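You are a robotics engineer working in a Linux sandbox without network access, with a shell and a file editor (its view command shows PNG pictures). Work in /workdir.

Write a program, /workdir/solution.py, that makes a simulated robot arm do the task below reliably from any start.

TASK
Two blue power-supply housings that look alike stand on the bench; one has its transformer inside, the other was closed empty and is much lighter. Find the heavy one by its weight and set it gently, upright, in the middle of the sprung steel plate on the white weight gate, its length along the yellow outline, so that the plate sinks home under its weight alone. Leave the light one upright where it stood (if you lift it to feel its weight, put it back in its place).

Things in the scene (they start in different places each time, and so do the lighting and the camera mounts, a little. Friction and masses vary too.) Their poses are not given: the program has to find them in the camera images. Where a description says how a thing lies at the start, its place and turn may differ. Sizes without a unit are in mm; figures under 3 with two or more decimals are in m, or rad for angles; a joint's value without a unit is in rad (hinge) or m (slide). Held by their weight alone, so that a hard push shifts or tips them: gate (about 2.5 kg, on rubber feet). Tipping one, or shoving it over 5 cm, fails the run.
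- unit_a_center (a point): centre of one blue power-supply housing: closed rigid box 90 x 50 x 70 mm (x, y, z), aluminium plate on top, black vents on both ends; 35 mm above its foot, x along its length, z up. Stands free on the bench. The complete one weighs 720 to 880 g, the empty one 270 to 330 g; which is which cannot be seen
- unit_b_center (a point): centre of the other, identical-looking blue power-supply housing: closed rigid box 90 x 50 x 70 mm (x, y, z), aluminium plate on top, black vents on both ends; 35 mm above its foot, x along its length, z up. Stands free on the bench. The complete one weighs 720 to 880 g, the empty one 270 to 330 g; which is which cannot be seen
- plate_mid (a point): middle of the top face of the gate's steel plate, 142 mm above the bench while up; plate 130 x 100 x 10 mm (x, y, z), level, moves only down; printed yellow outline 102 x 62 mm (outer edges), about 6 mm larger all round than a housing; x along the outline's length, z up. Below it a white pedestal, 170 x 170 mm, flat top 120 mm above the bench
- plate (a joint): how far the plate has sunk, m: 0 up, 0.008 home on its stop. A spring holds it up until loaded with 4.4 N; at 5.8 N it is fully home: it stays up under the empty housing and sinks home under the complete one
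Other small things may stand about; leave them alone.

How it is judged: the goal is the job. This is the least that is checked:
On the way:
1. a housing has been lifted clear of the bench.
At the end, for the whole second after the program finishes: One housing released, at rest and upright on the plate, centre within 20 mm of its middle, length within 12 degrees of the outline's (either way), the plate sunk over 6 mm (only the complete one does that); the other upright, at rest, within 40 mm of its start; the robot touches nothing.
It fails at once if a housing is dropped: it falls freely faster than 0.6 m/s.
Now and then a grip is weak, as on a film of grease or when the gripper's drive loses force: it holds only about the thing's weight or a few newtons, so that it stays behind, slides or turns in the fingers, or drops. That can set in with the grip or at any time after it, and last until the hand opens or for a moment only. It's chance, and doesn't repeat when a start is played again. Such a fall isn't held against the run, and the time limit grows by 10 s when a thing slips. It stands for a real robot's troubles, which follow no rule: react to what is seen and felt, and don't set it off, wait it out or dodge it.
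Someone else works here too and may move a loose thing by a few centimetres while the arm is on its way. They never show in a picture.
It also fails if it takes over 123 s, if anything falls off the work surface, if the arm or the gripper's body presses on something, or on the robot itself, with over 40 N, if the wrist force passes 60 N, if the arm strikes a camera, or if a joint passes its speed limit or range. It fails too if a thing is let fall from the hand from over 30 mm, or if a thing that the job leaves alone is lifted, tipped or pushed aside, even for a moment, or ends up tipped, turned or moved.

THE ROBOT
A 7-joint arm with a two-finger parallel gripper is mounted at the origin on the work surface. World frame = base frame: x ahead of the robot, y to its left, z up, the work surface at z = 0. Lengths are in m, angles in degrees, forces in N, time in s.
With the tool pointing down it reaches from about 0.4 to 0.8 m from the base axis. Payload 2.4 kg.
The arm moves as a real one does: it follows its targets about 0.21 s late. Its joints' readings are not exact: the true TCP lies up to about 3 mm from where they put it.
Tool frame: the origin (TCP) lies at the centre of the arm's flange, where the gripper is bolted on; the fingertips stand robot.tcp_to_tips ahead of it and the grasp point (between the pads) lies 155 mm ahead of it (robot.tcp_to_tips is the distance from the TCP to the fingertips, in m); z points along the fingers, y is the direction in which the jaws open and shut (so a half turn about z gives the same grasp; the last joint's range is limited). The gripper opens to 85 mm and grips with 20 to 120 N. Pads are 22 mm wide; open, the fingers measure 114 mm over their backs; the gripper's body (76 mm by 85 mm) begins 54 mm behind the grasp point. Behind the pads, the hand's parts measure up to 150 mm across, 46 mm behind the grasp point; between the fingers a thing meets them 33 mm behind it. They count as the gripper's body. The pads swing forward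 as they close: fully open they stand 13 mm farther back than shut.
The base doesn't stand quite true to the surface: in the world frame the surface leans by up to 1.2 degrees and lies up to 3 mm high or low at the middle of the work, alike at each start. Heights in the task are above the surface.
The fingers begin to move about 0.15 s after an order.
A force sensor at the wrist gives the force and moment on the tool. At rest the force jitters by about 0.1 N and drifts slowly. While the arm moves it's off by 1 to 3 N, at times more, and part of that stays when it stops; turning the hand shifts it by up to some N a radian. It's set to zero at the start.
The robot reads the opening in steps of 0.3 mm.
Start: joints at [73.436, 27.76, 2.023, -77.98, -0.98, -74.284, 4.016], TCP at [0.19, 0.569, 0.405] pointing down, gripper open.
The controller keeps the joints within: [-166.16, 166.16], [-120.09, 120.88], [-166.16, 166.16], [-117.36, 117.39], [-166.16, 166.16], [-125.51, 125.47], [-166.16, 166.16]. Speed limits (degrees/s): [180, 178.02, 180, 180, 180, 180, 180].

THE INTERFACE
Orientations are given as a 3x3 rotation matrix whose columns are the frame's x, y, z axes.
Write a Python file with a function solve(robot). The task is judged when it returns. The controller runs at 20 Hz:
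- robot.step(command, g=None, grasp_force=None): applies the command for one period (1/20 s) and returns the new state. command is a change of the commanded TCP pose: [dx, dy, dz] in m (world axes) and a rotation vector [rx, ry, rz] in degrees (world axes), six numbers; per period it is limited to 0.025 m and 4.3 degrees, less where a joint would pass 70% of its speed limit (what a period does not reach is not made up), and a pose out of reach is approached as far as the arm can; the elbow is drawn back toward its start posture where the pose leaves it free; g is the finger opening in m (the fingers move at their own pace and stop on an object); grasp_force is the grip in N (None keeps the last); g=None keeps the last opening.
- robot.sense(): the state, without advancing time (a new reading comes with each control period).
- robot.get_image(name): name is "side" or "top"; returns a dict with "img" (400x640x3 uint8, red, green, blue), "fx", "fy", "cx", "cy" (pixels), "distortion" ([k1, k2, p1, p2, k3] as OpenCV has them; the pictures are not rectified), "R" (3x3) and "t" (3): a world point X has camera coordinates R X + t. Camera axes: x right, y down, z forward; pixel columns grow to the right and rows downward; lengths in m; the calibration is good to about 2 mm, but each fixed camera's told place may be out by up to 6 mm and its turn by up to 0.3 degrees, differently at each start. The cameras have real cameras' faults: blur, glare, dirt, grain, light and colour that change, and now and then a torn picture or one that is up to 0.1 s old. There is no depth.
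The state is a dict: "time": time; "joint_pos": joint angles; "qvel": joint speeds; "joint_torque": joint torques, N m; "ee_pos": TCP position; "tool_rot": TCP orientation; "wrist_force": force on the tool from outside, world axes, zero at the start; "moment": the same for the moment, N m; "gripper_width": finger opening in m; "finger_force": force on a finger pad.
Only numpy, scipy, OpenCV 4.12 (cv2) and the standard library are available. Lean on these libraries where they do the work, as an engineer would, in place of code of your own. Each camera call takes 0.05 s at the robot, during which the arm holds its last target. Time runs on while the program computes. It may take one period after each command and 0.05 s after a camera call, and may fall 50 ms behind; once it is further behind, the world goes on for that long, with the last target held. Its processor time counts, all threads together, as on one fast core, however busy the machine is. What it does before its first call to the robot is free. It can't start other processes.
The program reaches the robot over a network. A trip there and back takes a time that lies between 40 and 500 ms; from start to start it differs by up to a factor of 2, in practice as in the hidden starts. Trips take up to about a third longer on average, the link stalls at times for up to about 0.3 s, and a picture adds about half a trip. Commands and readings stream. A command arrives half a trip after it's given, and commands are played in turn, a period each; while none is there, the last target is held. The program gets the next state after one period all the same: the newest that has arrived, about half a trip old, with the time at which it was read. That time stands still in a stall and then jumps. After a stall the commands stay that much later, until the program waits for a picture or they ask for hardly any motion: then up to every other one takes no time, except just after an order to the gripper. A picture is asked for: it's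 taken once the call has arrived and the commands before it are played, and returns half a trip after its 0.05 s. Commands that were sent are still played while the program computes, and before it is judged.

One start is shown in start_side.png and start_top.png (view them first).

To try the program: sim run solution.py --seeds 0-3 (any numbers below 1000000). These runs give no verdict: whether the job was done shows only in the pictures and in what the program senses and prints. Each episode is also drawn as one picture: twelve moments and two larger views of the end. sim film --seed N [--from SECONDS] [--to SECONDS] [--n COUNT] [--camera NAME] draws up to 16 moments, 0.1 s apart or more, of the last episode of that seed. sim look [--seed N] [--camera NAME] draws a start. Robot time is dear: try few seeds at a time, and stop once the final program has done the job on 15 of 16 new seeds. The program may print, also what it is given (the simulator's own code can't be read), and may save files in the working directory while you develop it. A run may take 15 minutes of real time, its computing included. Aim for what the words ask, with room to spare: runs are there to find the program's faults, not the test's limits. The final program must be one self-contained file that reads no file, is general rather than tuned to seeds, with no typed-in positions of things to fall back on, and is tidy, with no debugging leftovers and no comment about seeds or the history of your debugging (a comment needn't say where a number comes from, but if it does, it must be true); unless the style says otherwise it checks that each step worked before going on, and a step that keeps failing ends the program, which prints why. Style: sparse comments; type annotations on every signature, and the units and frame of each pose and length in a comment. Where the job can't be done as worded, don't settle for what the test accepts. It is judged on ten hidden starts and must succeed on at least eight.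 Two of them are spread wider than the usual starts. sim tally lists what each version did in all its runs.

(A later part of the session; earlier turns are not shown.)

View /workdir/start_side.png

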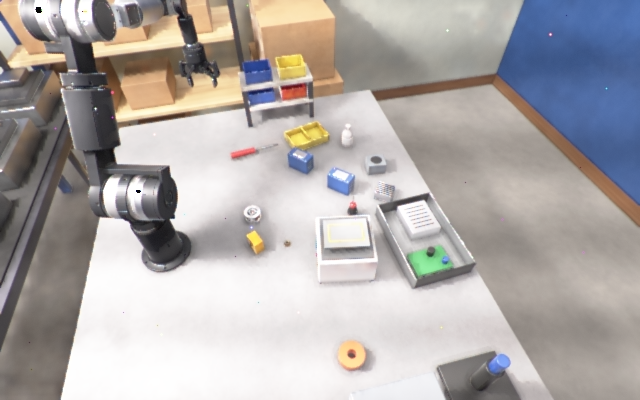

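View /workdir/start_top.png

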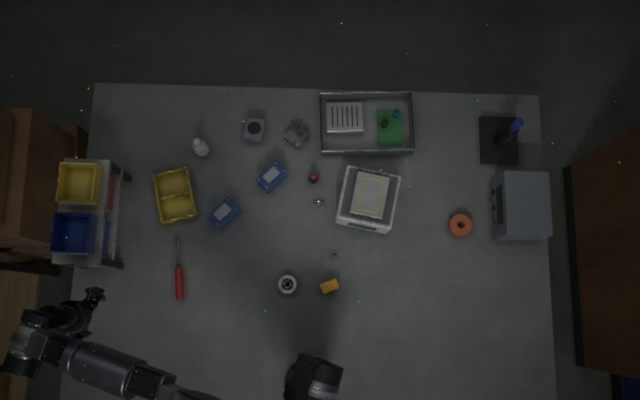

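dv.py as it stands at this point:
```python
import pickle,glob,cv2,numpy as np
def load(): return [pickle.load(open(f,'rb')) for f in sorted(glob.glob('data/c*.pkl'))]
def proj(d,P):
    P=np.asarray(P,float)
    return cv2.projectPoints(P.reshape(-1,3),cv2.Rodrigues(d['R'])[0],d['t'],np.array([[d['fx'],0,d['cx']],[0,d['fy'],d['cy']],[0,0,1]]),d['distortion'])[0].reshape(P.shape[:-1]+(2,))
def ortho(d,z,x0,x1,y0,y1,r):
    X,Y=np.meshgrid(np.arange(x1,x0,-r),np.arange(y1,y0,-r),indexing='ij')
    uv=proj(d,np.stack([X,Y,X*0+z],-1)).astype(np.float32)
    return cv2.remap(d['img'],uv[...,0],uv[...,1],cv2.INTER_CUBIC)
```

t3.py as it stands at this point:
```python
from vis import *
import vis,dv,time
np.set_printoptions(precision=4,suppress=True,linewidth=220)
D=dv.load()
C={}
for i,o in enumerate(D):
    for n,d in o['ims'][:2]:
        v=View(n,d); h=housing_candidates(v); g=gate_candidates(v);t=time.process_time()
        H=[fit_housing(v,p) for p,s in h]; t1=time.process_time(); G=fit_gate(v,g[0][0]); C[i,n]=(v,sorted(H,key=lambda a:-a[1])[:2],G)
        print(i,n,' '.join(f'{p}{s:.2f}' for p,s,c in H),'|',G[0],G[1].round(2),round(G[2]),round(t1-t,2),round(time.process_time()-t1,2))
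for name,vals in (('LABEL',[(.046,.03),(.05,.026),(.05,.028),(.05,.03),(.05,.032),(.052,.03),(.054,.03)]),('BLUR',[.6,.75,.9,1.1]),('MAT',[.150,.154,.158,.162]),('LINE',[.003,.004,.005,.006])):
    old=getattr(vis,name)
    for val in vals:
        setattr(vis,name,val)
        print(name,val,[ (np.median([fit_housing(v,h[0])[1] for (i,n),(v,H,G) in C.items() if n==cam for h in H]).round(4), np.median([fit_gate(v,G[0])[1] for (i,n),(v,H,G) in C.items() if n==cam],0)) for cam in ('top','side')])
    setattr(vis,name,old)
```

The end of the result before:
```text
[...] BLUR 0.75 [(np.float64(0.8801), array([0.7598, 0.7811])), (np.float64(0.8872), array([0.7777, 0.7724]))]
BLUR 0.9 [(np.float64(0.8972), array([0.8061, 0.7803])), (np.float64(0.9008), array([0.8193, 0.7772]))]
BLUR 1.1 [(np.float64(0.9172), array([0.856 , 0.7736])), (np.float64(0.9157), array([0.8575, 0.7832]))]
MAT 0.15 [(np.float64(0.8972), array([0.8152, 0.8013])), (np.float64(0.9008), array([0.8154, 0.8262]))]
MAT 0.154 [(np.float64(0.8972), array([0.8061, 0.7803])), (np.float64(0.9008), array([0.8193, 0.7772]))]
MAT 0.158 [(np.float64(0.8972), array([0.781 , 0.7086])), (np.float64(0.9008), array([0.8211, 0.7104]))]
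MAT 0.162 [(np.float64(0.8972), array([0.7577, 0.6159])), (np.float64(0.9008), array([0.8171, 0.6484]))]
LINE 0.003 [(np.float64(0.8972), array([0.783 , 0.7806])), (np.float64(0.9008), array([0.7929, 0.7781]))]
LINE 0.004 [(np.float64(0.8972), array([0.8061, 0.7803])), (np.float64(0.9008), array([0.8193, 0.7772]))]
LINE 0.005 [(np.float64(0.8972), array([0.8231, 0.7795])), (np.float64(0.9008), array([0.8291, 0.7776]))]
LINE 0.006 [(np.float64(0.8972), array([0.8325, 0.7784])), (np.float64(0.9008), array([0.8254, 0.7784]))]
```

```bash
cd /workdir; cat > part_vis.py <<'E'
"""Find the heavy one of two housings by weighing, and set it on the weight gate.

Units are m, rad, N and s. Poses are in the bench frame (the world frame, leaned
so that the bench is z = 0) unless a comment says otherwise.
"""
from __future__ import annotations

from dataclasses import dataclass
from typing import Any, Callable, Optional, Sequence

import cv2
import numpy as np
from scipy.optimize import least_squares
from scipy.spatial.transform import Rotation
from scipy.special import expit

cv2.setNumThreads(1)
Array = np.ndarray

# Bench frame in the world frame (rad, m), measured by touching the bench at three places.
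BENCH_ROT = Rotation.from_rotvec([-0.0010, 0.0196, 0.0]).as_matrix()
BENCH_POS = np.array([0.0, 0.0, 0.0077])
WORK_AREA = (0.22, 0.88, -0.56, 0.56)  # x from, x to, y from, y to; m, bench frame

# Sizes in m, along the thing's own axes.
HOUSING = np.array([0.090, 0.050, 0.070])
LABEL = (0.050, 0.031)  # aluminium plate on a housing
PLATE = (0.130, 0.100, 0.010)
OUTLINE, LINE = (0.102, 0.062), 0.005
MAT = (0.150, 0.150)  # dark part of the pedestal's top
PEDESTAL = (0.170, 0.170, 0.120)
PLATE_Z, TRAVEL = 0.142, 0.008  # m: top of the raised plate above the bench; how far it sinks

UP = np.array([0.0, 0.0, 1.0])
BLUR = 1.2  # pixels
CELL = 0.004  # m, grid of the search for the gate
GOOD_HOUSING, GOOD_GATE = 0.80, 0.60  # least agreement of picture and model, 0 to 1


def turn(axis: str, angle: float) -> Array:
    return Rotation.from_euler(axis, angle).as_matrix()


def wrap(angle: float, period: float = np.pi) -> float:
    return (angle + period / 2) % period - period / 2


@dataclass(frozen=True)
class Pose:
    pos: Array  # m, bench frame
    rot: Array  # columns are the thing's axes in the bench frame

    @property
    def yaw(self) -> float:
        return float(np.arctan2(self.rot[1, 0], self.rot[0, 0]))

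    def apply(self, points: Array) -> Array:
        """Points from the thing's frame to the bench frame, m."""
        return points @ self.rot.T + self.pos

    def moved(self, dx: float = 0.0, dy: float = 0.0, dz: float = 0.0, yaw: float = 0.0) -> Pose:
        """Shifted along the bench's axes (m) and turned about the vertical (rad)."""
        return Pose(self.pos + [dx, dy, dz], turn("z", yaw) @ self.rot)

    def at_height(self, z: float) -> Pose:
        return self.moved(dz=z - self.pos[2])

    def gap(self, other: Pose) -> float:
        """Horizontal distance, m."""
        return float(np.linalg.norm((self.pos - other.pos)[:2]))


def rectangle(size: Sequence[float], z: float = 0.0) -> Array:
    corners = np.array([[1, 1, 0], [-1, 1, 0], [-1, -1, 0], [1, -1, 0]])
    return corners * [size[0] / 2, size[1] / 2, 0] + z * UP


def box(size: Sequence[float], centre: Sequence[float] = (0, 0, 0)) -> Array:
    """Corners of the six faces (+x, -x, +y, -y, +z, -z), m."""
    faces = [np.roll(rectangle((1, 1), z), axis + 1, 1) for axis in range(3) for z in (0.5, -0.5)]
    return np.array(faces) * size + centre


def cover(corners: Array, points: Array, blur: float) -> Array:
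    """How much of each point a blurred convex polygon covers, 0 to 1."""
    edges = np.roll(corners, -1, 0) - corners
    normals = edges[:, ::-1] * [-1, 1] / (np.linalg.norm(edges, axis=1)[:, None] + 1e-9)
    normals *= np.sign(np.sum(normals * (corners.mean(0) - corners), 1))[:, None]
    inside = normals @ points.T - np.sum(normals * corners, 1)[:, None]
    return expit(inside * 1.7 / blur).prod(0)


class View:
    """One picture with its calibration."""

    def __init__(self, name: str, shot: dict[str, Any]) -> None:
        self.name = name
        self.matrix = np.array([[shot["fx"], 0, shot["cx"]], [0, shot["fy"], shot["cy"]], [0, 0, 1]])
        self.distortion = np.asarray(shot["distortion"], float)
        self.rot = shot["R"] @ BENCH_ROT  # bench frame to camera frame
        self.shift = shot["R"] @ BENCH_POS + shot["t"]
        self.rvec = cv2.Rodrigues(self.rot)[0]
        self.eye = -self.rot.T @ self.shift  # m, bench frame
        red, green, blue = cv2.split(shot["img"].astype(np.float32))
        self.grey = (red + green + blue) / 3
        x0, x1, y0, y1 = WORK_AREA
        self.work = self.region(box((x1 - x0, y1 - y0, 0.07), ((x0 + x1) / 2, (y0 + y1) / 2, 0.035)))
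        yellow = (red + green) / 2 + 1e-3
        self.blue = blue - float(np.median((blue / yellow)[self.work])) * yellow  # zero on the bench

    def project(self, points: Array) -> Array:
        points = np.ascontiguousarray(points, float).reshape(-1, 3)
        return cv2.projectPoints(points, self.rvec, self.shift, self.matrix, self.distortion)[0][:, 0]

    def back_project(self, pixel: Sequence[float], z: float) -> Array:
        """The point at height z that a pixel shows; m, bench frame."""
        xy = cv2.undistortPoints(np.array([[pixel]], float), self.matrix, self.distortion)[0, 0]
        ray = self.rot.T @ [*xy, 1.0]
        return self.eye + ray * (z - self.eye[2]) / ray[2]

    def region(self, points: Array, grow: int = 0) -> Array:
        """Pixels within the outline of a convex body, grown by some pixels."""
        mask = np.zeros(self.grey.shape, np.uint8)
        hull = cv2.convexHull(np.round(self.project(points) * 16).astype(np.int32))
        cv2.fillConvexPoly(mask, hull, 1, shift=4)
        return cv2.dilate(mask, np.ones((2 * grow + 1,) * 2, np.uint8)) > 0

    def clear_of(self, bodies: Sequence[Array], grow: int = 2) -> Array:
        clear = np.ones(self.grey.shape, bool)
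        for body in bodies:
            clear &= ~self.region(body, grow)
        return clear

    def facing(self, faces: Array) -> Array:
        """Which faces of a box look toward the camera."""
        middles = faces.mean(1)
        outward, sight = middles - middles.mean(0), self.eye - middles
        lengths = np.linalg.norm(outward, axis=1) * np.linalg.norm(sight, axis=1)
        return np.sum(outward * sight, 1) > 0.03 * lengths

    def draw(self, quads: Array, pixels: Array) -> Array:
        """Cover of the pixels by each quadrilateral, a column each."""
        return np.array([cover(q, pixels, BLUR) for q in self.project(quads).reshape(-1, 4, 2)]).T

    def plan(self, layer: Array, z: float) -> Array:
        """The work area at height z as seen from straight above, a pixel to a CELL."""
        x0, x1, y0, y1 = WORK_AREA
        x, y = np.meshgrid(np.arange(x0, x1, 4 * CELL), np.arange(y0, y1, 4 * CELL))
        grid = np.stack([x + 1.5 * CELL, y + 1.5 * CELL, np.full_like(x, z)], -1)
        pixels = self.project(grid).reshape(*x.shape, 2).astype(np.float32)
        return cv2.remap(layer, cv2.resize(pixels, None, fx=4, fy=4), None, cv2.INTER_LINEAR,
                         borderMode=cv2.BORDER_REPLICATE)


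@dataclass(frozen=True)
class Sighting:
    pose: Pose
    quality: float  # agreement of picture and model, 0 to 1


def fit_model(view: View, layers: Sequence[Array], mask: Array, quads: Array, start: Pose,
              pitch: bool = False) -> tuple[Pose, Array, Array]:
    """Fit x, y, yaw (and pitch) of evenly coloured quadrilaterals to the masked pixels.

    Returns the pose, the share of each layer's variance explained, and the colours.
    """
    rows, cols = np.nonzero(mask)
    pixels = np.c_[cols, rows].astype(float)
    seen = np.stack([layer[mask] for layer in layers], 1).astype(float)
    backdrop = np.c_[np.ones(len(pixels)), (pixels - pixels.mean(0)) / 20]

    def pose_of(p: Array) -> Pose:
        pose = start.moved(0.003 * p[0], 0.003 * p[1], yaw=0.05 * p[2])
        return Pose(pose.pos, pose.rot @ turn("y", 0.05 * p[3])) if pitch else pose

    def misfit(p: Array) -> tuple[Array, Array]:
        basis = np.c_[view.draw(pose_of(p).apply(quads), pixels), backdrop]
        colours = np.linalg.solve(basis.T @ basis + 0.01 * np.eye(basis.shape[1]), basis.T @ seen)
        return seen - basis @ colours, colours

    p = np.zeros(3 + pitch)
    noise = 0.7 * misfit(p)[0].std(0) + 0.3
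    p = least_squares(lambda q: (misfit(q)[0] / noise).ravel(), p, loss="soft_l1",
                      xtol=1e-2, ftol=1e-3, max_nfev=12).x
    rest, colours = misfit(p)
    return pose_of(p), 1 - rest.var(0) / (seen.var(0) + 1e-6), colours


def housing_quads(view: View, pose: Pose) -> tuple[Array, Array]:
    """The parts of a housing that the camera sees (m, housing frame), and how blue each is."""
    faces = box(HOUSING)
    shown = view.facing(pose.apply(faces))
    quads, blueness = faces[shown], np.array([0.6, 0.6, 0.9, 0.9, 1.0, 0.9])[shown]
    if shown[4]:
        return np.r_[quads, [rectangle(LABEL, HOUSING[2] / 2)]], np.r_[blueness, -1.0]
    return quads, blueness


def fit_housing(view: View, pose: Pose, clear: Array, pitch: bool = False) -> Sighting:
    blue = np.maximum(view.blue, -3)
    for grow in (5, 4):
        body = view.region(pose.apply(box(HOUSING)))
        mask = view.region(pose.apply(box(HOUSING)), grow) & clear
        if (body & clear).sum() < max(0.3 * body.sum(), 30):
            return Sighting(pose, 0.0)
        pose = fit_model(view, [blue], mask, housing_quads(view, pose)[0], pose, pitch)[0]
    quads, blueness = housing_quads(view, pose)
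    expected = view.draw(pose.apply(quads), np.argwhere(mask)[:, ::-1]) @ blueness
    expected, seen = expected - expected.mean(), blue[mask] - blue[mask].mean()
    return Sighting(pose, float(expected @ seen / np.sqrt((expected @ expected) * (seen @ seen) + 1e-6)))


def search_housing(view: View, guess: Pose, radius: float, clear: Array) -> Sighting:
    """The best housing within radius (m) of the guess, at its height and any yaw."""
    half = 24  # pixels
    middle = np.round(view.project(guess.pos)[0]).astype(int)
    reach = int(radius * view.matrix[0, 0] / np.linalg.norm(view.eye - guess.pos)) + 1
    size, centre = (2 * (half + reach) + 1,) * 2, (float(middle[0]), float(middle[1]))
    weight = cv2.getRectSubPix(clear.astype(np.float32), size, centre)
    blue = cv2.getRectSubPix(np.maximum(view.blue, 0), size, centre) * weight
    span = np.arange(-half, half + 1)
    pixels = np.stack(np.meshgrid(span, span), -1).reshape(-1, 2) + middle
    best_score, best = -1.0, guess
    for yaw in np.radians(np.arange(0, 180, 15)):
        pose = guess.moved(yaw=yaw)
        quads, blueness = housing_quads(view, pose)
        stencil = (view.draw(pose.apply(quads), pixels) @ blueness).reshape(len(span), -1).astype(np.float32)
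        energy = cv2.matchTemplate(weight, stencil ** 2, cv2.TM_CCORR)
        scores = cv2.matchTemplate(blue, stencil, cv2.TM_CCORR) / np.sqrt(np.maximum(energy, 0) + 10)
        _, score, _, where = cv2.minMaxLoc(scores)
        if score > best_score:
            pixel = view.project(pose.pos)[0] + where - reach
            best_score, best = score, Pose(view.back_project(pixel, pose.pos[2]), pose.rot)
    return fit_housing(view, best, clear)


def find_housings(view: View, clear: Array) -> list[Sighting]:
    """Upright housings anywhere on the bench, the best first."""
    found, untried = [], view.work & clear
    for _ in range(5):
        pixel = cv2.minMaxLoc(cv2.GaussianBlur(np.maximum(view.blue, 0) * untried, (0, 0), 5))[3]
        guess = Pose(view.back_project(pixel, HOUSING[2] / 2), np.eye(3))
        sighting = search_housing(view, guess, 0.04, clear)
        body = view.region(sighting.pose.apply(box(HOUSING)), 2)
        untried &= ~body & ~view.region(guess.apply(box(HOUSING / 2)))
        if sighting.quality > GOOD_HOUSING - 0.1:
            found.append(sighting)
            clear = clear & ~body
    return sorted(found, key=lambda s: -s.quality)


def edge_stencils(bright: Sequence[tuple[Sequence[float], float, float]],
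                  dark: Sequence[tuple[Sequence[float], float, float]]) -> list[Array]:
    """For each of GATE_YAWS, a filter that compares bands (rectangle, from, to; m outside it)."""
    reach = max(np.hypot(*size[:2]) / 2 + 1.5 * to for size, _, to in (*bright, *dark))
    span = CELL * np.arange(-int(reach / CELL) - 1, int(reach / CELL) + 2)
    points = np.stack(np.meshgrid(span, span), -1).reshape(-1, 2)
    stencils = []
    for yaw in GATE_YAWS:
        turned = points @ turn("z", yaw)[:2, :2]
        shares = [sum(sign * cover(rectangle(np.add(size, 2 * offset))[:, :2], turned, CELL / 2)
                      for size, start, to in bands for sign, offset in ((1, to), (-1, start)))
                  for bands in (bright, dark)]
        stencil = shares[0] / shares[0].sum() - shares[1] / shares[1].sum()
        stencils.append(stencil.reshape(len(span), -1).astype(np.float32))
    return stencils


GATE_YAWS = np.radians(np.arange(0, 180, 7.5))
OUTLINE_STENCILS = edge_stencils([(OUTLINE, -LINE, 0)], [(OUTLINE, -0.014, -0.006), (OUTLINE, 0.002, 0.010)])
PLATE_STENCILS = edge_stencils([(PLATE, -0.008, 0)], [(PLATE, 0, 0.008)])
RIM_STENCILS = edge_stencils([(MAT, 0, 0.010)], [(MAT, -0.008, 0)])


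def fit_gate(view: View, pose: Pose, clear: Array, sunk: float = 0.0) -> Sighting:
    """The pose is that of the middle of the raised plate's top; sunk in m."""
    plate = box(PLATE, (0, 0, -sunk - PLATE[2] / 2))
    top = PEDESTAL[2] - PLATE_Z
    marks = [rectangle(OUTLINE, -sunk), rectangle(np.subtract(OUTLINE, 2 * LINE), -sunk), rectangle(MAT, top)]
    quads = np.r_[marks, plate[view.facing(pose.apply(plate))]]
    for _ in range(2):
        whole = view.region(pose.apply(rectangle(np.subtract(PEDESTAL, 0.004), top)))
        if (whole & clear).sum() < max(0.3 * whole.sum(), 100):
            return Sighting(pose, 0.0)
        pose, explained, _ = fit_model(view, [view.blue, view.grey], whole & clear, quads, pose)
    return Sighting(pose, float(explained[1]))


def find_gate(view: View, clear: Array) -> Sighting:
    scores = 0.0
    for layer, z, stencils, noise in ((-view.blue, PLATE_Z, OUTLINE_STENCILS, 1.0),
                                      (view.grey, PLATE_Z, PLATE_STENCILS, 2.0),
                                      (view.grey, PEDESTAL[2], RIM_STENCILS, 2.0)):
        plan = view.plan(layer, z)
        detail = plan - cv2.GaussianBlur(plan, (0, 0), 4)
        contrast = np.sqrt(cv2.blur(detail ** 2, (len(stencils[0]) * 3 // 4,) * 2) + noise ** 2)
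        scores = scores + np.array([cv2.filter2D(plan, -1, s) for s in stencils]) / contrast
    k, row, col = np.unravel_index(np.argmax(scores), scores.shape)
    pose = Pose(np.array([WORK_AREA[0] + col * CELL, WORK_AREA[2] + row * CELL, PLATE_Z]), turn("z", GATE_YAWS[k]))
    print(round(float(scores.max()),2),end=' ')
    return fit_gate(view, pose, clear) if scores.max() > 3.4 else Sighting(pose, 0.0)
E
cat > t3.py <<'E'
from part_vis import *
import dv,time
np.set_printoptions(precision=1,suppress=True,linewidth=220)
D=dv.load()
f=lambda s:f'({s.pose.pos[0]*1e3:.1f} {s.pose.pos[1]*1e3:.1f} {np.degrees(wrap(s.pose.yaw)):.1f} q{s.quality:.2f})'
for i,o in enumerate(D):
    for n,d in o['ims'][:4]:
        t=time.process_time();v=View(n,d);c=v.clear_of([]); H=find_housings(v,c); t1=time.process_time(); G=find_gate(v,c)
        print(i,n,' '.join(map(f,sorted(H,key=lambda s:s.pose.pos[1]))),'|',f(G),round(t1-t,2),round(time.process_time()-t1,2))
E
OMP_NUM_THREADS=1 OPENBLAS_NUM_THREADS=1 python3 t3.py
```

```text
4.85 0 top (426.1 -1.3 43.8 q0.97) (501.9 148.1 37.4 q0.96) | (539.1 -246.3 15.7 q0.80) 0.29 0.25
4.94 0 side (430.5 -18.6 44.6 q0.94) (506.2 129.8 37.1 q0.94) | (544.7 -262.8 15.4 q0.81) 0.3 0.23
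4.85 0 top (426.1 -1.3 43.8 q0.97) (501.9 148.1 37.3 q0.96) | (539.1 -246.3 15.7 q0.80) 0.28 0.25
4.94 0 side (430.4 -18.6 44.5 q0.94) (506.1 129.7 37.2 q0.94) | (544.7 -262.8 15.5 q0.81) 0.29 0.25
4.82 1 top (498.7 128.4 -17.2 q0.95) (606.0 333.9 25.0 q0.91) | (460.5 -215.8 2.6 q0.81) 0.28 0.23
4.62 1 side (500.1 128.2 -18.0 q0.93) (602.8 328.9 24.1 q0.88) | (461.3 -213.3 2.7 q0.92) 0.3 0.23
4.82 1 top (498.7 128.4 -17.5 q0.94) (605.9 333.9 25.0 q0.91) | (460.5 -215.8 2.6 q0.81) 0.21 0.22
4.63 1 side (500.0 128.0 -18.3 q0.92) (602.9 328.9 24.0 q0.89) | (461.3 -213.3 2.8 q0.92) 0.28 0.22
4.51 2 top (627.1 102.8 -76.3 q0.90) (510.0 375.4 -37.4 q0.92) | (534.1 -216.5 -13.9 q0.85) 0.25 0.22
4.05 2 side (626.6 110.5 -80.8 q0.73) (509.6 381.4 -32.3 q0.85) | (531.1 -215.0 -13.6 q0.91) 0.25 0.21
4.49 2 top (627.1 102.5 -76.8 q0.90) (509.9 375.5 -35.9 q0.93) | (534.0 -216.5 -13.9 q0.85) 0.24 0.2
4.05 2 side (626.6 110.5 -80.8 q0.73) (509.7 381.4 -32.2 q0.85) | (531.1 -215.0 -13.6 q0.91) 0.25 0.21
4.91 3 top (493.0 116.8 11.2 q0.93) (482.3 281.5 -30.5 q0.90) | (584.6 -307.2 -16.5 q0.84) 0.26 0.2
4.7 3 side (484.2 114.4 11.4 q0.94) (475.3 278.0 -27.8 q0.93) | (578.5 -309.7 -16.7 q0.83) 0.24 0.2
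4.9 3 top (493.0 116.7 11.2 q0.93) (482.3 281.5 -30.5 q0.90) | (584.6 -307.2 -16.5 q0.84) 0.25 0.2
4.7 3 side (484.2 114.4 11.5 q0.94) (475.3 278.0 -27.8 q0.93) | (578.5 -309.7 -16.7 q0.83) 0.25 0.2
4.74 4 top (491.1 108.4 20.6 q0.97) (492.2 386.6 -45.3 q0.97) | (578.0 -277.4 -14.6 q0.77) 0.23 0.22
5.21 4 side (492.5 108.7 19.7 q0.92) (492.7 389.7 -44.9 q0.92) | (582.1 -279.1 -14.3 q0.75) 0.24 0.2
4.75 4 top (491.1 108.4 20.6 q0.97) (492.2 386.6 -45.3 q0.97) | (578.0 -277.4 -14.6 q0.75) 0.21 0.2
5.25 4 side (491.9 108.8 19.0 q0.92) (492.3 389.4 -44.1 q0.94) | (582.0 -279.1 -14.5 q0.75) 0.23 0.19
4.44 5 top (519.2 9.6 27.4 q0.94) (494.5 297.4 -88.5 q0.95) | (515.0 -260.1 -7.5 q0.79) 0.23 0.2
4.64 5 side (517.7 13.9 27.4 q0.88) (492.7 304.5 -88.9 q0.75) | (516.1 -261.3 -7.0 q0.84) 0.28 0.23
4.43 5 top (519.2 9.6 27.3 q0.94) (494.5 297.4 -88.5 q0.95) | (515.0 -260.1 -7.5 q0.79) 0.22 0.21
4.66 5 side (517.8 14.1 27.5 q0.88) (492.7 303.9 -88.7 q0.75) | (516.1 -261.2 -7.0 q0.84) 0.27 0.22
4.52 6 top (415.0 121.7 -75.9 q0.94) (469.2 215.0 -29.6 q0.94) | (564.6 -127.0 -9.3 q0.82) 0.22 0.22
4.21 6 side (410.3 124.8 -76.2 q0.88) (465.7 218.0 -25.4 q0.84) | (561.5 -123.8 -9.6 q0.83) 0.24 0.21
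4.52 6 top (415.0 121.7 -75.9 q0.94) (469.2 215.0 -29.5 q0.94) | (564.6 -127.0 -9.3 q0.82) 0.21 0.2
4.21 6 side (410.3 124.8 -76.2 q0.88) (465.7 218.0 -25.7 q0.84) | (561.4 -123.8 -9.6 q0.83) 0.24 0.2
4.8 7 top (513.9 130.7 -21.9 q0.95) (628.3 212.8 -57.7 q0.95) | (434.6 -216.1 -4.3 q0.78) 0.23 0.2
4.13 7 side (520.0 138.9 -21.8 q0.97) (634.9 218.8 -57.5 q0.95) | (437.8 -208.9 -4.2 q0.76) 0.26 0.2
4.79 7 top (513.4 131.1 -21.8 q0.95) (627.9 212.8 -57.3 q0.96) | (434.6 -216.1 -4.2 q0.77) 0.24 0.2
4.13 7 side (520.0 139.1 -21.4 q0.96) (635.0 219.0 -56.8 q0.95) | (437.8 -208.9 -4.2 q0.74) 0.27 0.21
4.42 8 top (615.7 138.3 20.0 q0.97) (515.6 224.9 -35.6 q0.97) | (442.0 -233.8 9.7 q0.78) 0.26 0.21
4.72 8 side (611.1 132.7 17.8 q0.97) (514.3 218.9 -35.9 q0.92) | (439.8 -238.3 9.8 q0.62) 0.26 0.21
4.4 8 top (615.8 138.3 20.1 q0.96) (515.5 225.0 -35.4 q0.97) | (442.0 -233.8 9.7 q0.71) 0.27 0.22
4.71 8 side (611.1 132.8 18.2 q0.97) (514.4 218.9 -36.0 q0.92) | (439.8 -238.3 9.8 q0.62) 0.26 0.2
4.64 9 top (615.3 -14.7 -16.6 q0.94) (361.8 384.6 42.0 q0.87) | (527.8 -291.8 9.6 q0.77) 0.23 0.2
4.89 9 side (602.4 -13.5 -15.9 q0.86) (347.1 383.6 49.4 q0.89) | (517.8 -291.3 9.7 q0.91) 0.28 0.22
4.61 9 top (615.4 -14.8 -17.1 q0.94) (800.4 248.3 -16.2 q0.73) (361.9 384.5 42.2 q0.87) | (527.8 -291.7 9.6 q0.77) 0.24 0.2
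4.89 9 side (602.4 -13.5 -15.9 q0.86) (347.1 383.6 49.4 q0.89) | (517.8 -291.4 9.7 q0.91) 0.25 0.21
4.19 10 top (496.6 56.9 -50.7 q0.96) (412.3 248.1 -26.8 q0.94) | (555.0 -354.3 -12.0 q0.77) 0.25 0.21
4.91 10 side (495.0 64.6 -51.9 q0.93) (410.2 257.7 -25.1 q0.93) | (556.0 -348.3 -11.8 q0.81) 0.26 0.21
4.19 10 top (496.6 56.9 -50.7 q0.96) (412.3 248.1 -26.9 q0.94) | (555.1 -354.3 -12.0 q0.77) 0.28 0.22
4.91 10 side (495.0 64.5 -51.9 q0.93) (410.3 257.7 -25.4 q0.93) | (556.0 -348.3 -11.8 q0.81) 0.28 0.22
2.24 11 top (445.4 182.0 65.3 q0.95) (584.5 236.3 -69.6 q0.95) | (828.0 -356.0 -90.0 q0.00) 0.27 0.18
5.63 11 side (453.6 186.2 67.6 q0.88) (596.2 240.1 -68.2 q0.96) | (443.4 -147.5 -16.1 q0.83) 0.29 0.21
2.16 11 top (445.4 181.9 65.3 q0.95) (584.4 236.3 -69.5 q0.95) | (780.0 -360.0 -90.0 q0.00) 0.27 0.17
5.62 11 side (453.6 186.1 67.6 q0.89) (596.1 240.0 -68.1 q0.96) | (443.4 -147.5 -16.0 q0.84) 0.27 0.2
```

```bash
cd /workdir; python3 - <<'E'
s=open('part_vis.py').read()
s=s.replace("    print(round(float(scores.max()),2),end=' ')\n","")
s=s.replace('''def housing_quads(view: View, pose: Pose) -> tuple[Array, Array]:''','''def housing_quads(view: View, pose: Pose, top: float = 1.0) -> tuple[Array, Array]:''')
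s=s.replace("0.9, 0.9, 1.0, 0.9]","0.9, 0.9, top, 0.9]").replace("np.r_[blueness, -1.0]","np.r_[blueness, -top]")
a=s.index("    quads, blueness = housing_quads(view, pose)\n    expected"); b=s.index("def search_housing")
s=s[:a]+'''    covers = view.draw(pose.apply(housing_quads(view, pose)[0]), np.argwhere(mask)[:, ::-1])
    # Glare can take the colour out of the top face.
    expected = np.array([covers @ housing_quads(view, pose, top)[1] for top in (1.0, 0.4)])
    expected, seen = expected - expected.mean(1, keepdims=True), blue[mask] - blue[mask].mean()
    return Sighting(pose, float(np.max(expected @ seen / np.sqrt((expected ** 2).sum(1) * (seen @ seen) + 1e-6))))


'''+s[b:]
open('part_vis.py','w').write(s)
E
cat > part_ctl.py <<'E'


PERIOD = 0.05
GRASP_DEPTH = 0.155  # m, from the TCP to the grasp point
FLIP = np.diag([1.0, -1.0, -1.0])  # hand frame to tool frame
OPEN = 0.085
GRIP = 40.0
GRASP_Z = 0.053  # m, grasp point above the foot of a housing
TRAVEL_Z = 0.26  # m, grasp point above the bench on long moves
LIFT = 0.010
HEAVY, LIGHT = 5.4, 1.6


class Setback(Exception):
    """A step did not work, but the job can be taken up again."""


def tip_depth(opening: float) -> float:
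    """How far the fingertips stand below the grasp point, m."""
    return 0.0184 - 0.013 * (opening / OPEN) ** 2.7


def cylindrical(pose: Pose) -> Array:
    """Radius, azimuth, height, then yaw from the azimuth, pitch and roll; m and rad."""
    azimuth = np.arctan2(pose.pos[1], pose.pos[0])
    angles = Rotation.from_matrix(turn("z", -azimuth) @ pose.rot).as_euler("ZYX")
    return np.r_[np.hypot(*pose.pos[:2]), azimuth, pose.pos[2], angles]


class Arm:
    """Moves the hand frame: origin at the grasp point, y along the jaws, z back toward the flange."""

    def __init__(self, robot: Any) -> None:
        self.robot = robot
        self.state = robot.sense()
        self.readings = [self.state]
        self.target = self.pose
        self.opening, self.grip = OPEN, GRIP

    @property
    def pose(self) -> Pose:
        rot = BENCH_ROT.T @ self.state["tool_rot"] @ FLIP
        return Pose(BENCH_ROT.T @ (self.state["ee_pos"] - BENCH_POS) - GRASP_DEPTH * rot[:, 2], rot)

    @property
    def width(self) -> float:
        return float(self.state["gripper_width"])

    def force(self, count: int = 1) -> float:
        """Upward force on the hand, N, as the median of the last readings."""
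        return float(np.median([s["wrist_force"][2] for s in self.readings[-count:]]))

    def step(self, pose: Pose, order: bool = False) -> None:
        flange = GRASP_DEPTH * UP
        shift = BENCH_ROT @ (pose.apply(flange) - self.target.apply(flange))
        spin = BENCH_ROT @ Rotation.from_matrix(pose.rot @ self.target.rot.T).as_rotvec(degrees=True)
        self.state = self.robot.step(np.r_[shift, spin], *((self.opening, self.grip) if order else ()))
        self.target = pose
        if self.state["time"] > self.readings[-1]["time"]:
            self.readings.append(self.state)

    def wait(self, count: int) -> None:
        """Hold still for so many new readings."""
        end = len(self.readings) + count
        while len(self.readings) < end:
            self.step(self.target)

    def settle(self) -> bool:
        for _ in range(40):
            self.wait(1)
            drift = np.linalg.norm(self.state["ee_pos"] - self.readings[-3:][0]["ee_pos"])
            twist = Rotation.from_matrix(self.pose.rot @ self.target.rot.T).magnitude()
            if drift < 0.0003 and twist < 0.015 and np.linalg.norm(self.pose.pos - self.target.pos) < 0.0018:
                return True
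        return False

    def glide(self, goal: Pose, speed: float, watch: Optional[Callable[[], None]] = None) -> None:
        """Send a smooth move around the base; speed is the peak, m/s."""
        start, end = cylindrical(self.target), cylindrical(goal)
        change = end - start
        length = np.linalg.norm(change[:3] * [1, max(start[0], end[0]), 1])
        duration = max(np.pi / 2 * max(length / speed, np.abs(change[3:]).max() / 1.2,
                                       abs(change[1] + change[3]) / 1.2), np.sqrt(5 * length))
        for phase in np.linspace(0, np.pi, int(duration / PERIOD) + 3)[1:]:
            radius, azimuth, z, *angles = start + change * (1 - np.cos(phase)) / 2
            around = turn("z", azimuth)
            self.step(Pose(around @ [radius, 0, z], around @ Rotation.from_euler("ZYX", angles).as_matrix()))
            if watch:
                watch()

    def move(self, goal: Pose, speed: float = 0.4, watch: Optional[Callable[[], None]] = None) -> None:
        for _ in range(2):
            self.glide(goal, speed, watch)
            if self.settle():
                return
            self.target = self.pose
        raise Setback(f"the arm does not reach {goal.pos.round(3)}")

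    def lower(self, z: float, speed: float, rise: float) -> Optional[float]:
        """Creep down to height z. If the force rises by `rise` first, go back to that height and return it."""
        limit = self.force(5) + rise
        arriving = 0
        while arriving < 30 and (self.pose.pos[2] > z + 0.0006 or arriving < 8):
            arriving += self.target.pos[2] <= z + 1e-6
            self.step(self.target.at_height(max(z, self.target.pos[2] - speed * PERIOD)))
            if self.force() > limit:
                return float(self.pose.pos[2])
        return None

    def fingers(self, opening: float, grip: float = GRIP) -> None:
        self.opening, self.grip = opening, grip
        self.step(self.target, order=True)

    def open(self, opening: float) -> None:
        self.fingers(opening)
        for _ in range(50):
            if abs(self.width - opening) < 0.003:
                return
            self.wait(1)
        raise Setback("the fingers do not open")

    def close(self) -> None:
        for opening in np.arange(self.opening, HOUSING[1] - 0.004, -0.003):
            self.fingers(opening)
        self.fingers(0.0)
        for _ in range(40):
            self.wait(1)
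            widths = [s["gripper_width"] for s in self.readings[-5:]]
            if np.ptp(widths) < 0.0005 and self.width < HOUSING[1] + 0.006:
                return

    def facing(self, pose: Pose) -> Pose:
        """The pose or its half turn, whichever is nearer and well inside the last joint's range."""
        now = cylindrical(self.target)[3]
        options = [p for p in (pose, pose.moved(yaw=np.pi)) if abs(cylindrical(p)[3]) < 2.3]
        return min(options, key=lambda p: abs(cylindrical(p)[3] - now))

    def bodies(self) -> list[Array]:
        """Convex hulls around the hand's parts; m, bench frame."""
        half, tip = self.width / 2, tip_depth(self.width)
        parts = [box((0.078, 0.087, 0.25), (0, 0, 0.179))]
        for side in (1, -1):
            pad = box((0.022, 0.010, 0.040), (0, side * (half + 0.005), 0.020 - tip))
            links = box((0.036, half + 0.030, 0.040), (0, side * (half + 0.030) / 2, 0.055))
            parts += [np.r_[pad, box((0.028, 0.024, 0.010), (0, side * (half + 0.016), 0.040 - tip))], links]
        return [self.target.apply(part) for part in parts]


def outline_gap(a: Array, b: Array) -> float:
    """Gap between two rectangles on the bench (corners, m); negative where they overlap."""
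    edges = np.r_[np.diff(a[:3, :2], axis=0), np.diff(b[:3, :2], axis=0)]
    axes = edges / np.linalg.norm(edges, axis=1)[:, None]
    on_a, on_b = a[:, :2] @ axes.T, b[:, :2] @ axes.T
    return float(np.maximum(on_a.min(0) - on_b.max(0), on_b.min(0) - on_a.max(0)).max())


def blend(poses: Sequence[Pose]) -> Pose:
    """Mean place of sightings of one thing, with the turn of the first."""
    return Pose(np.mean([p.pos for p in poses], 0), poses[0].rot)


class Job:
    def __init__(self, robot: Any) -> None:
        self.robot, self.arm = robot, Arm(robot)
        self.lookout = self.arm.target
        self.bias = {"top": np.zeros(2), "side": np.zeros(2)}  # m, how far each camera's x, y are off
        self.housings: list[Pose] = []  # centres
        self.gate: Pose  # middle of the raised plate's top

    def say(self, text: str) -> None:
        print(f"{self.arm.state['time']:5.1f} s  {text}")

    def look(self, name: str) -> View:
        return View(name, self.robot.get_image(name))

    def as_seen(self, view: View, pose: Pose) -> Pose:
        return pose.moved(*self.bias[view.name])

    def as_true(self, view: View, pose: Pose) -> Pose:
        return pose.moved(*-self.bias[view.name])

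    def clear(self, view: View, housings: Sequence[Pose], gate: bool = True) -> Array:
        """Pixels that the hand, these housings and the gate leave free."""
        bodies = self.arm.bodies() + [pose.apply(box(HOUSING)) for pose in housings]
        if gate:
            bodies.append(self.gate.apply(box(PEDESTAL, (0, 0, PEDESTAL[2] / 2 - PLATE_Z))))
        return view.clear_of([body + [*self.bias[view.name], 0] for body in bodies])

    def survey(self) -> None:
        views = [self.look("top"), self.look("side")]
        gates = [find_gate(v, v.clear_of([])) for v in views]
        tracks = []
        for pose in [s.pose for v in views for s in find_housings(v, v.clear_of([]))]:
            if all(pose.gap(known) > 0.04 for known in tracks):
                tracks.append(pose)
        pairs = [[search_housing(v, pose, 0.025, v.clear_of([o.apply(box(HOUSING)) for o in tracks if o is not pose]))
                  for v in views] for pose in tracks]
        pairs = sorted(pairs, key=lambda pair: -sum(s.quality for s in pair))[:2]
        seen = [[s.pose if s.quality > GOOD_HOUSING else None for s in pair] for pair in pairs]
        seen.append([s.pose if s.quality > GOOD_GATE else None for s in gates])
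        if len(seen) < 3 or not all(any(pair) for pair in seen):
            raise Setback("two housings and the gate are not to be seen")
        offsets = [(side.pos - top.pos)[:2] / 2 for top, side in seen if top and side]
        if offsets:
            self.bias = {"top": -np.median(offsets, 0), "side": np.median(offsets, 0)}
        *self.housings, self.gate = [blend([self.as_true(v, p) for v, p in zip(views, pair) if p]) for pair in seen]
        self.say(f"survey {[(p.pos.round(3), round(np.degrees(p.yaw))) for p in (*self.housings, self.gate)]} {self.bias['side'].round(4)}")

    def plan_grasp(self, index: int) -> tuple[Pose, float, float]:
        """Hand pose, opening (m) and the room (m) that the fingers have."""
        housing, other = self.housings[index], self.housings[1 - index]
        plans = []
        for along in (0.0, 0.006, -0.006, 0.012, -0.012):
            hand = Pose(housing.apply(np.array([along, 0, GRASP_Z - HOUSING[2] / 2])), housing.rot)
            for opening in np.arange(OPEN, 0.062, -0.003):
                outside = outline_gap(hand.apply(rectangle((0.024, opening + 0.029))), other.apply(rectangle(HOUSING)))
                room = min(outside, (opening - HOUSING[1]) / 2)
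                plans.append((room - 0.25 * abs(along), hand, float(opening), room))
        _, hand, opening, room = max(plans, key=lambda plan: plan[0])
        return self.arm.facing(hand), opening, room

    def recheck(self, index: int) -> float:
        """Look at the housings again past the hand; returns how far this one has moved, m."""
        view = self.look("side")
        before = self.housings[index]
        for i in (index, 1 - index):
            sighting = search_housing(view, self.as_seen(view, self.housings[i]), 0.06,
                                      self.clear(view, [self.housings[1 - i]]))
            pose = self.as_true(view, sighting.pose)
            self.say(f"recheck {i} {((pose.pos - self.housings[i].pos) * 1e3).round(1)} {np.degrees(wrap(pose.yaw - self.housings[i].yaw)):.1f} q{sighting.quality:.2f}")
            if sighting.quality < GOOD_HOUSING:
                if i == index:
                    raise Setback("the housing is not where it was")
            elif pose.gap(self.housings[i]) > 0.007 or abs(wrap(pose.yaw - self.housings[i].yaw)) > 0.17:
                self.housings[i] = pose
        return before.gap(self.housings[index])

    def pick(self, index: int) -> float:
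        """Grip the housing, lift it a little and return its weight, N."""
        arm = self.arm
        hand, opening, room = self.plan_grasp(index)
        arm.fingers(opening)
        arm.glide(hand.at_height(max(arm.target.pos[2] - 0.06, 0.16)), 0.45)
        for _ in range(3):
            top = hand.pos[2] - GRASP_Z + HOUSING[2] + tip_depth(opening)
            arm.move(hand.at_height(top + 0.012), 0.25)
            self.recheck(index)
            last = hand
            hand, opening, room = self.plan_grasp(index)
            arm.open(opening)
            if hand.gap(last) < 0.002:
                break
        self.say(f"enter, opening {opening:.3f} room {room:.3f}")
        arm.move(hand.at_height(top + 0.003), 0.05)
        touched = arm.lower(top - 0.003, 0.004, 3.0)
        if touched is not None:
            raise Setback("a finger met something on the way down")
        arm.move(hand, 0.06)
        arm.wait(5)
        self.tare = arm.force(5)
        self.hand, self.hand_opening = hand, opening
        arm.close()
        self.say(f"closed {arm.width:.4f} {arm.state['finger_force']:.1f}")
        if abs(arm.width - HOUSING[1]) > 0.005:
            raise Setback("the fingers did not close on the housing's sides")
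        arm.move(hand.moved(dz=LIFT), 0.03)
        arm.wait(6)
        return self.tare - arm.force(6)

    def put_back(self) -> None:
        arm = self.arm
        touched = arm.lower(self.hand.pos[2], 0.005, 1.5)
        self.say(f"put back {touched} {self.hand.pos[2]}")
        if touched is not None:
            arm.step(arm.target.at_height(touched))
        arm.open(self.hand_opening)
        arm.glide(arm.target.moved(dz=0.10), 0.25)

    def held(self) -> None:
        if self.arm.width < HOUSING[1] - 0.008:
            raise Setback("the housing has left the hand")

    def place(self, index: int, weight: float) -> None:
        arm = self.arm
        over = arm.facing(self.gate.moved(dz=GRASP_Z + 0.025))
        arm.glide(arm.target.at_height(over.pos[2]), 0.25, self.held)
        arm.move(over, 0.3, self.held)
        for _ in range(2):
            view = self.look("side")
            expected = arm.target.moved(dz=HOUSING[2] / 2 - GRASP_Z)
            load = fit_housing(view, self.as_seen(view, expected), self.clear(view, [], gate=False), pitch=True)
            gate = fit_gate(view, self.as_seen(view, self.gate), self.clear(view, [self.as_true(view, load.pose)], gate=False))
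            self.say(f"load {((self.as_true(view, load.pose).pos - expected.pos) * 1e3).round(1)} {Rotation.from_matrix(expected.rot.T @ load.pose.rot).as_euler('ZYX', degrees=True).round(1)} q{load.quality:.2f} gate {((self.as_true(view, gate.pose).pos - self.gate.pos) * 1e3).round(1)} q{gate.quality:.2f}")
            if load.quality > GOOD_HOUSING:
                shift = (self.as_seen(view, self.gate).pos - load.pose.pos)[:2]
                arm.move(arm.target.moved(*shift), 0.05, self.held)
                break
        touched = arm.lower(PLATE_Z + GRASP_Z - 0.006, 0.006, 2.2)
        self.held()
        if touched is None:
            raise Setback("the plate was not met")
        self.say(f"plate met at {touched - GRASP_Z:.4f}")
        arm.move(arm.target.at_height(touched - TRAVEL + 0.001), 0.01)
        self.say(f"still carrying {self.tare - arm.force(3):.1f}")
        arm.open(OPEN)
        self.housings[index] = self.gate.moved(dz=HOUSING[2] / 2 - TRAVEL)
        arm.glide(arm.target.at_height(TRAVEL_Z + 0.01), 0.2)

    def run(self) -> None:
        self.survey()
        index = max((0, 1), key=lambda i: self.plan_grasp(i)[2])
        for _ in range(4):
            weight = self.pick(index)
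            self.say(f"housing {index} weighs {weight:.1f} N")
            if weight > HEAVY:
                self.place(index, weight)
                break
            self.put_back()
            if weight > LIGHT:
                index = 1 - index
        self.arm.move(self.lookout.at_height(TRAVEL_Z + 0.01), 0.45)
        for name in ("top", "side"):
            view = self.look(name)
            load = search_housing(view, self.as_seen(view, self.housings[index]), 0.04, view.clear_of([]))
            gate = fit_gate(view, self.as_seen(view, self.gate), view.clear_of([load.pose.apply(box(HOUSING))]), TRAVEL)
            self.say(f"{name} off {((load.pose.pos - gate.pose.pos) * 1e3).round(1)} {np.degrees(wrap(load.pose.yaw - gate.pose.yaw)):.1f} q {load.quality:.2f} {gate.quality:.2f}")


def solve(robot: Any) -> None:
    job = Job(robot)
    try:
        job.run()
    except Setback as setback:
        job.say(str(setback))
        job.arm.wait(20)
        job.look("side")
        job.arm.move(job.arm.target.at_height(0.28))
        job.arm.move(job.lookout)
        job.look("side"), job.look("top")
E
cat > part_rec.py <<'E'


import pickle as _pk, os as _os, time as _tm
_solve = solve
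class _Rec:
    def __init__(s, r): s.r=r; s.log=[]; s.ims=[]; s.tcp_to_tips=r.tcp_to_tips; s.last=None
    def sense(s): s.last=s.r.sense(); return s.last
    def step(s,c,g=None,f=None):
        s.last=s.r.step(c,g,f); s.log.append((np.array(c),g,f,s.last)); return s.last
    def get_image(s,n):
        d=s.r.get_image(n); s.ims.append((n,d,s.last)); return d
def solve(robot):
    r=_Rec(robot)
    try: _solve(r)
    finally:
        f=f'/workdir/data/r{int(_tm.time()*10)%10**6}_{_os.getpid()%1000}.pkl'
        _pk.dump({'log':r.log,'ims':r.ims},open(f,'wb')); print(f)
E
cat > mk.sh <<'E'
cat part_vis.py part_ctl.py > solution.py; cat solution.py part_rec.py > dev.py
E
sh mk.sh; time sim run dev.py --seeds 0-3
```

```text
seed 0: ran (39.22 s, 1.0 s of it while the program computed)
  peaks (forces smoothed over 0.04 s; joint_speed as a share of its limit): {'wrist_N': 9.16, 'joint_speed': 0.18}
  printed:
      0.0 s  survey [(array([0.489, 0.116, 0.035]), 11), (array([0.479, 0.28 , 0.035]), 150), (array([ 0.582, -0.308,  0.142]), 163)] [-0.0035 -0.0013]
      6.6 s  recheck 0 [-2.3  1.1  0. ] 3.1 q0.93
      6.6 s  recheck 1 [-2.9  6.4  0. ] 15.0 q0.00
      7.5 s  enter, opening 0.085 room 0.018
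     14.3 s  closed 0.0497 41.9
     16.1 s  housing 0 weighs 8.5 N
     21.1 s  load [0. 0. 0.] [0. 0. 0.] q0.00 gate [-0.2 -0.2  0. ] q0.79
     21.1 s  load [0. 0. 0.] [0. 0. 0.] q0.00 gate [-0.2 -0.2  0. ] q0.79
     27.6 s  plate met at 0.1429
     28.8 s  still carrying 2.8
     35.8 s  top off [-0.8 -2.4 27. ] -0.1 q 0.91 0.86
     35.8 s  side off [-0.1 -0.3 27. ] 0.4 q 0.79 0.81
    /workdir/data/r144834_14.pkl
seed 1: ran (34.09 s, 0.93 s of it while the program computed)
  peaks (forces smoothed over 0.04 s; joint_speed as a share of its limit): {'wrist_N': 19.42, 'joint_speed': 0.2}
  printed:
      0.0 s  survey [(array([ 0.428, -0.01 ,  0.035]), 44), (array([0.504, 0.139, 0.035]), 37), (array([ 0.542, -0.255,  0.142]), 16)] [ 0.0022 -0.0086]
      6.5 s  recheck 0 [-0.1 -0.9  0. ] 2.1 q0.93
      6.5 s  recheck 1 [-2.   0.9  0. ] -2.5 q0.00
      7.2 s  enter, opening 0.085 room 0.018
     13.2 s  closed 0.0497 38.4
     14.8 s  housing 0 weighs 8.2 N
     18.7 s  load [-1.1 -0.1  0. ] [-1.3 -2.7 -0. ] q0.92 gate [-0.  -0.3  0. ] q0.80
     24.1 s  plate met at 0.1431
     25.3 s  still carrying 2.2
     31.3 s  top off [-0.7  1.4 27. ] 0.1 q 0.88 0.79
     31.3 s  side off [-1.4  1.8 27. ] 0.8 q 0.72 0.84
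    /workdir/data/r144784_12.pkl
seed 2: ran (56.56 s, 0.98 s of it while the program computed)
  peaks (forces smoothed over 0.04 s; joint_speed as a share of its limit): {'wrist_N': 8.36, 'joint_speed': 0.34}; upsets: ['unit_a was moved 19 mm at 4.8 s']
  printed:
      0.0 s  survey [(array([0.51 , 0.378, 0.035]), 143), (array([0.627, 0.107, 0.035]), 104), (array([ 0.533, -0.216,  0.142]), 166)] [-0.0003  0.0031]
      6.7 s  recheck 0 [14.  -7.5  0. ] 6.5 q0.94
      6.7 s  recheck 1 [-0.1  1.4  0. ] -4.8 q0.89
      9.0 s  recheck 0 [ 0.9 -0.   0. ] 0.4 q0.94
      9.0 s  recheck 1 [-0.1  1.6  0. ] -5.2 q0.88
      9.8 s  enter, opening 0.085 room 0.018
     16.5 s  closed 0.0497 40.4
     18.2 s  housing 0 weighs 2.7 N
     20.9 s  put back None 0.05299999999999991
     25.8 s  recheck 1 [-0.9  3.   0. ] -0.2 q0.90
     25.8 s  recheck 0 [ 4.  11.4  0. ] -5.2 q0.93
     26.7 s  enter, opening 0.085 room 0.018
     33.5 s  closed 0.0497 40.8
     35.2 s  housing 1 weighs 7.8 N
     39.5 s  load [0. 0. 0.] [0. 0. 0.] q0.00 gate [-1.2 -1.3  0. ] q0.82
     39.5 s  load [0. 0. 0.] [0. 0. 0.] q0.00 gate [-1.2 -1.3  0. ] q0.82
     46.0 s  plate met at 0.1425
     47.2 s  still carrying 2.1
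     53.3 s  top off [ 9.1 -1.5 27. ] 2.1 q 0.84 0.87
     53.3 s  side off [ 9.4  0.7 27. ] -0.8 q 0.84 0.82
    /workdir/data/r145037_17.pkl
seed 3: ran (34.35 s, 0.9 s of it while the program computed)
  peaks (forces smoothed over 0.04 s; joint_speed as a share of its limit): {'wrist_N': 8.63, 'joint_speed': 0.26}; upsets: ['unit_a was moved 25 mm at 3.6 s']
  printed:
      0.0 s  survey [(array([0.499, 0.128, 0.035]), 163), (array([0.604, 0.331, 0.035]), 25), (array([ 0.461, -0.215,  0.142]), 3)] [ 0.0004 -0.0001]
      5.9 s  recheck 0 [2.6 2.9 0. ] -1.9 q0.94
      5.9 s  recheck 1 [-16.8  20.5   0. ] 1.2 q0.92
      6.6 s  enter, opening 0.085 room 0.018
     13.2 s  closed 0.0497 41.6
     14.8 s  housing 0 weighs 7.7 N
     18.6 s  load [ 1.6 -0.4  0. ] [-0.5 -8.3  0. ] q0.87 gate [-0.4  1.2  0. ] q0.71
     24.4 s  plate met at 0.1432
     25.6 s  still carrying 1.9
     31.5 s  top off [-4.6 -6.  27. ] -0.3 q 0.93 0.89
     31.5 s  side off [-7.1 -4.9 27. ] 0.4 q 0.70 0.79
    /workdir/data/r144792_16.pkl
seed 0 drawn, picture: /workdir/pics/film_17_0.png
seed 1 drawn, picture: /workdir/pics/film_17_1.png
seed 2 drawn, picture: /workdir/pics/film_17_2.png
seed 3 drawn, picture: /workdir/pics/film_17_3.png
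4 run

real	1m8.341s
user	0m0.033s
sys	0m0.005s
```

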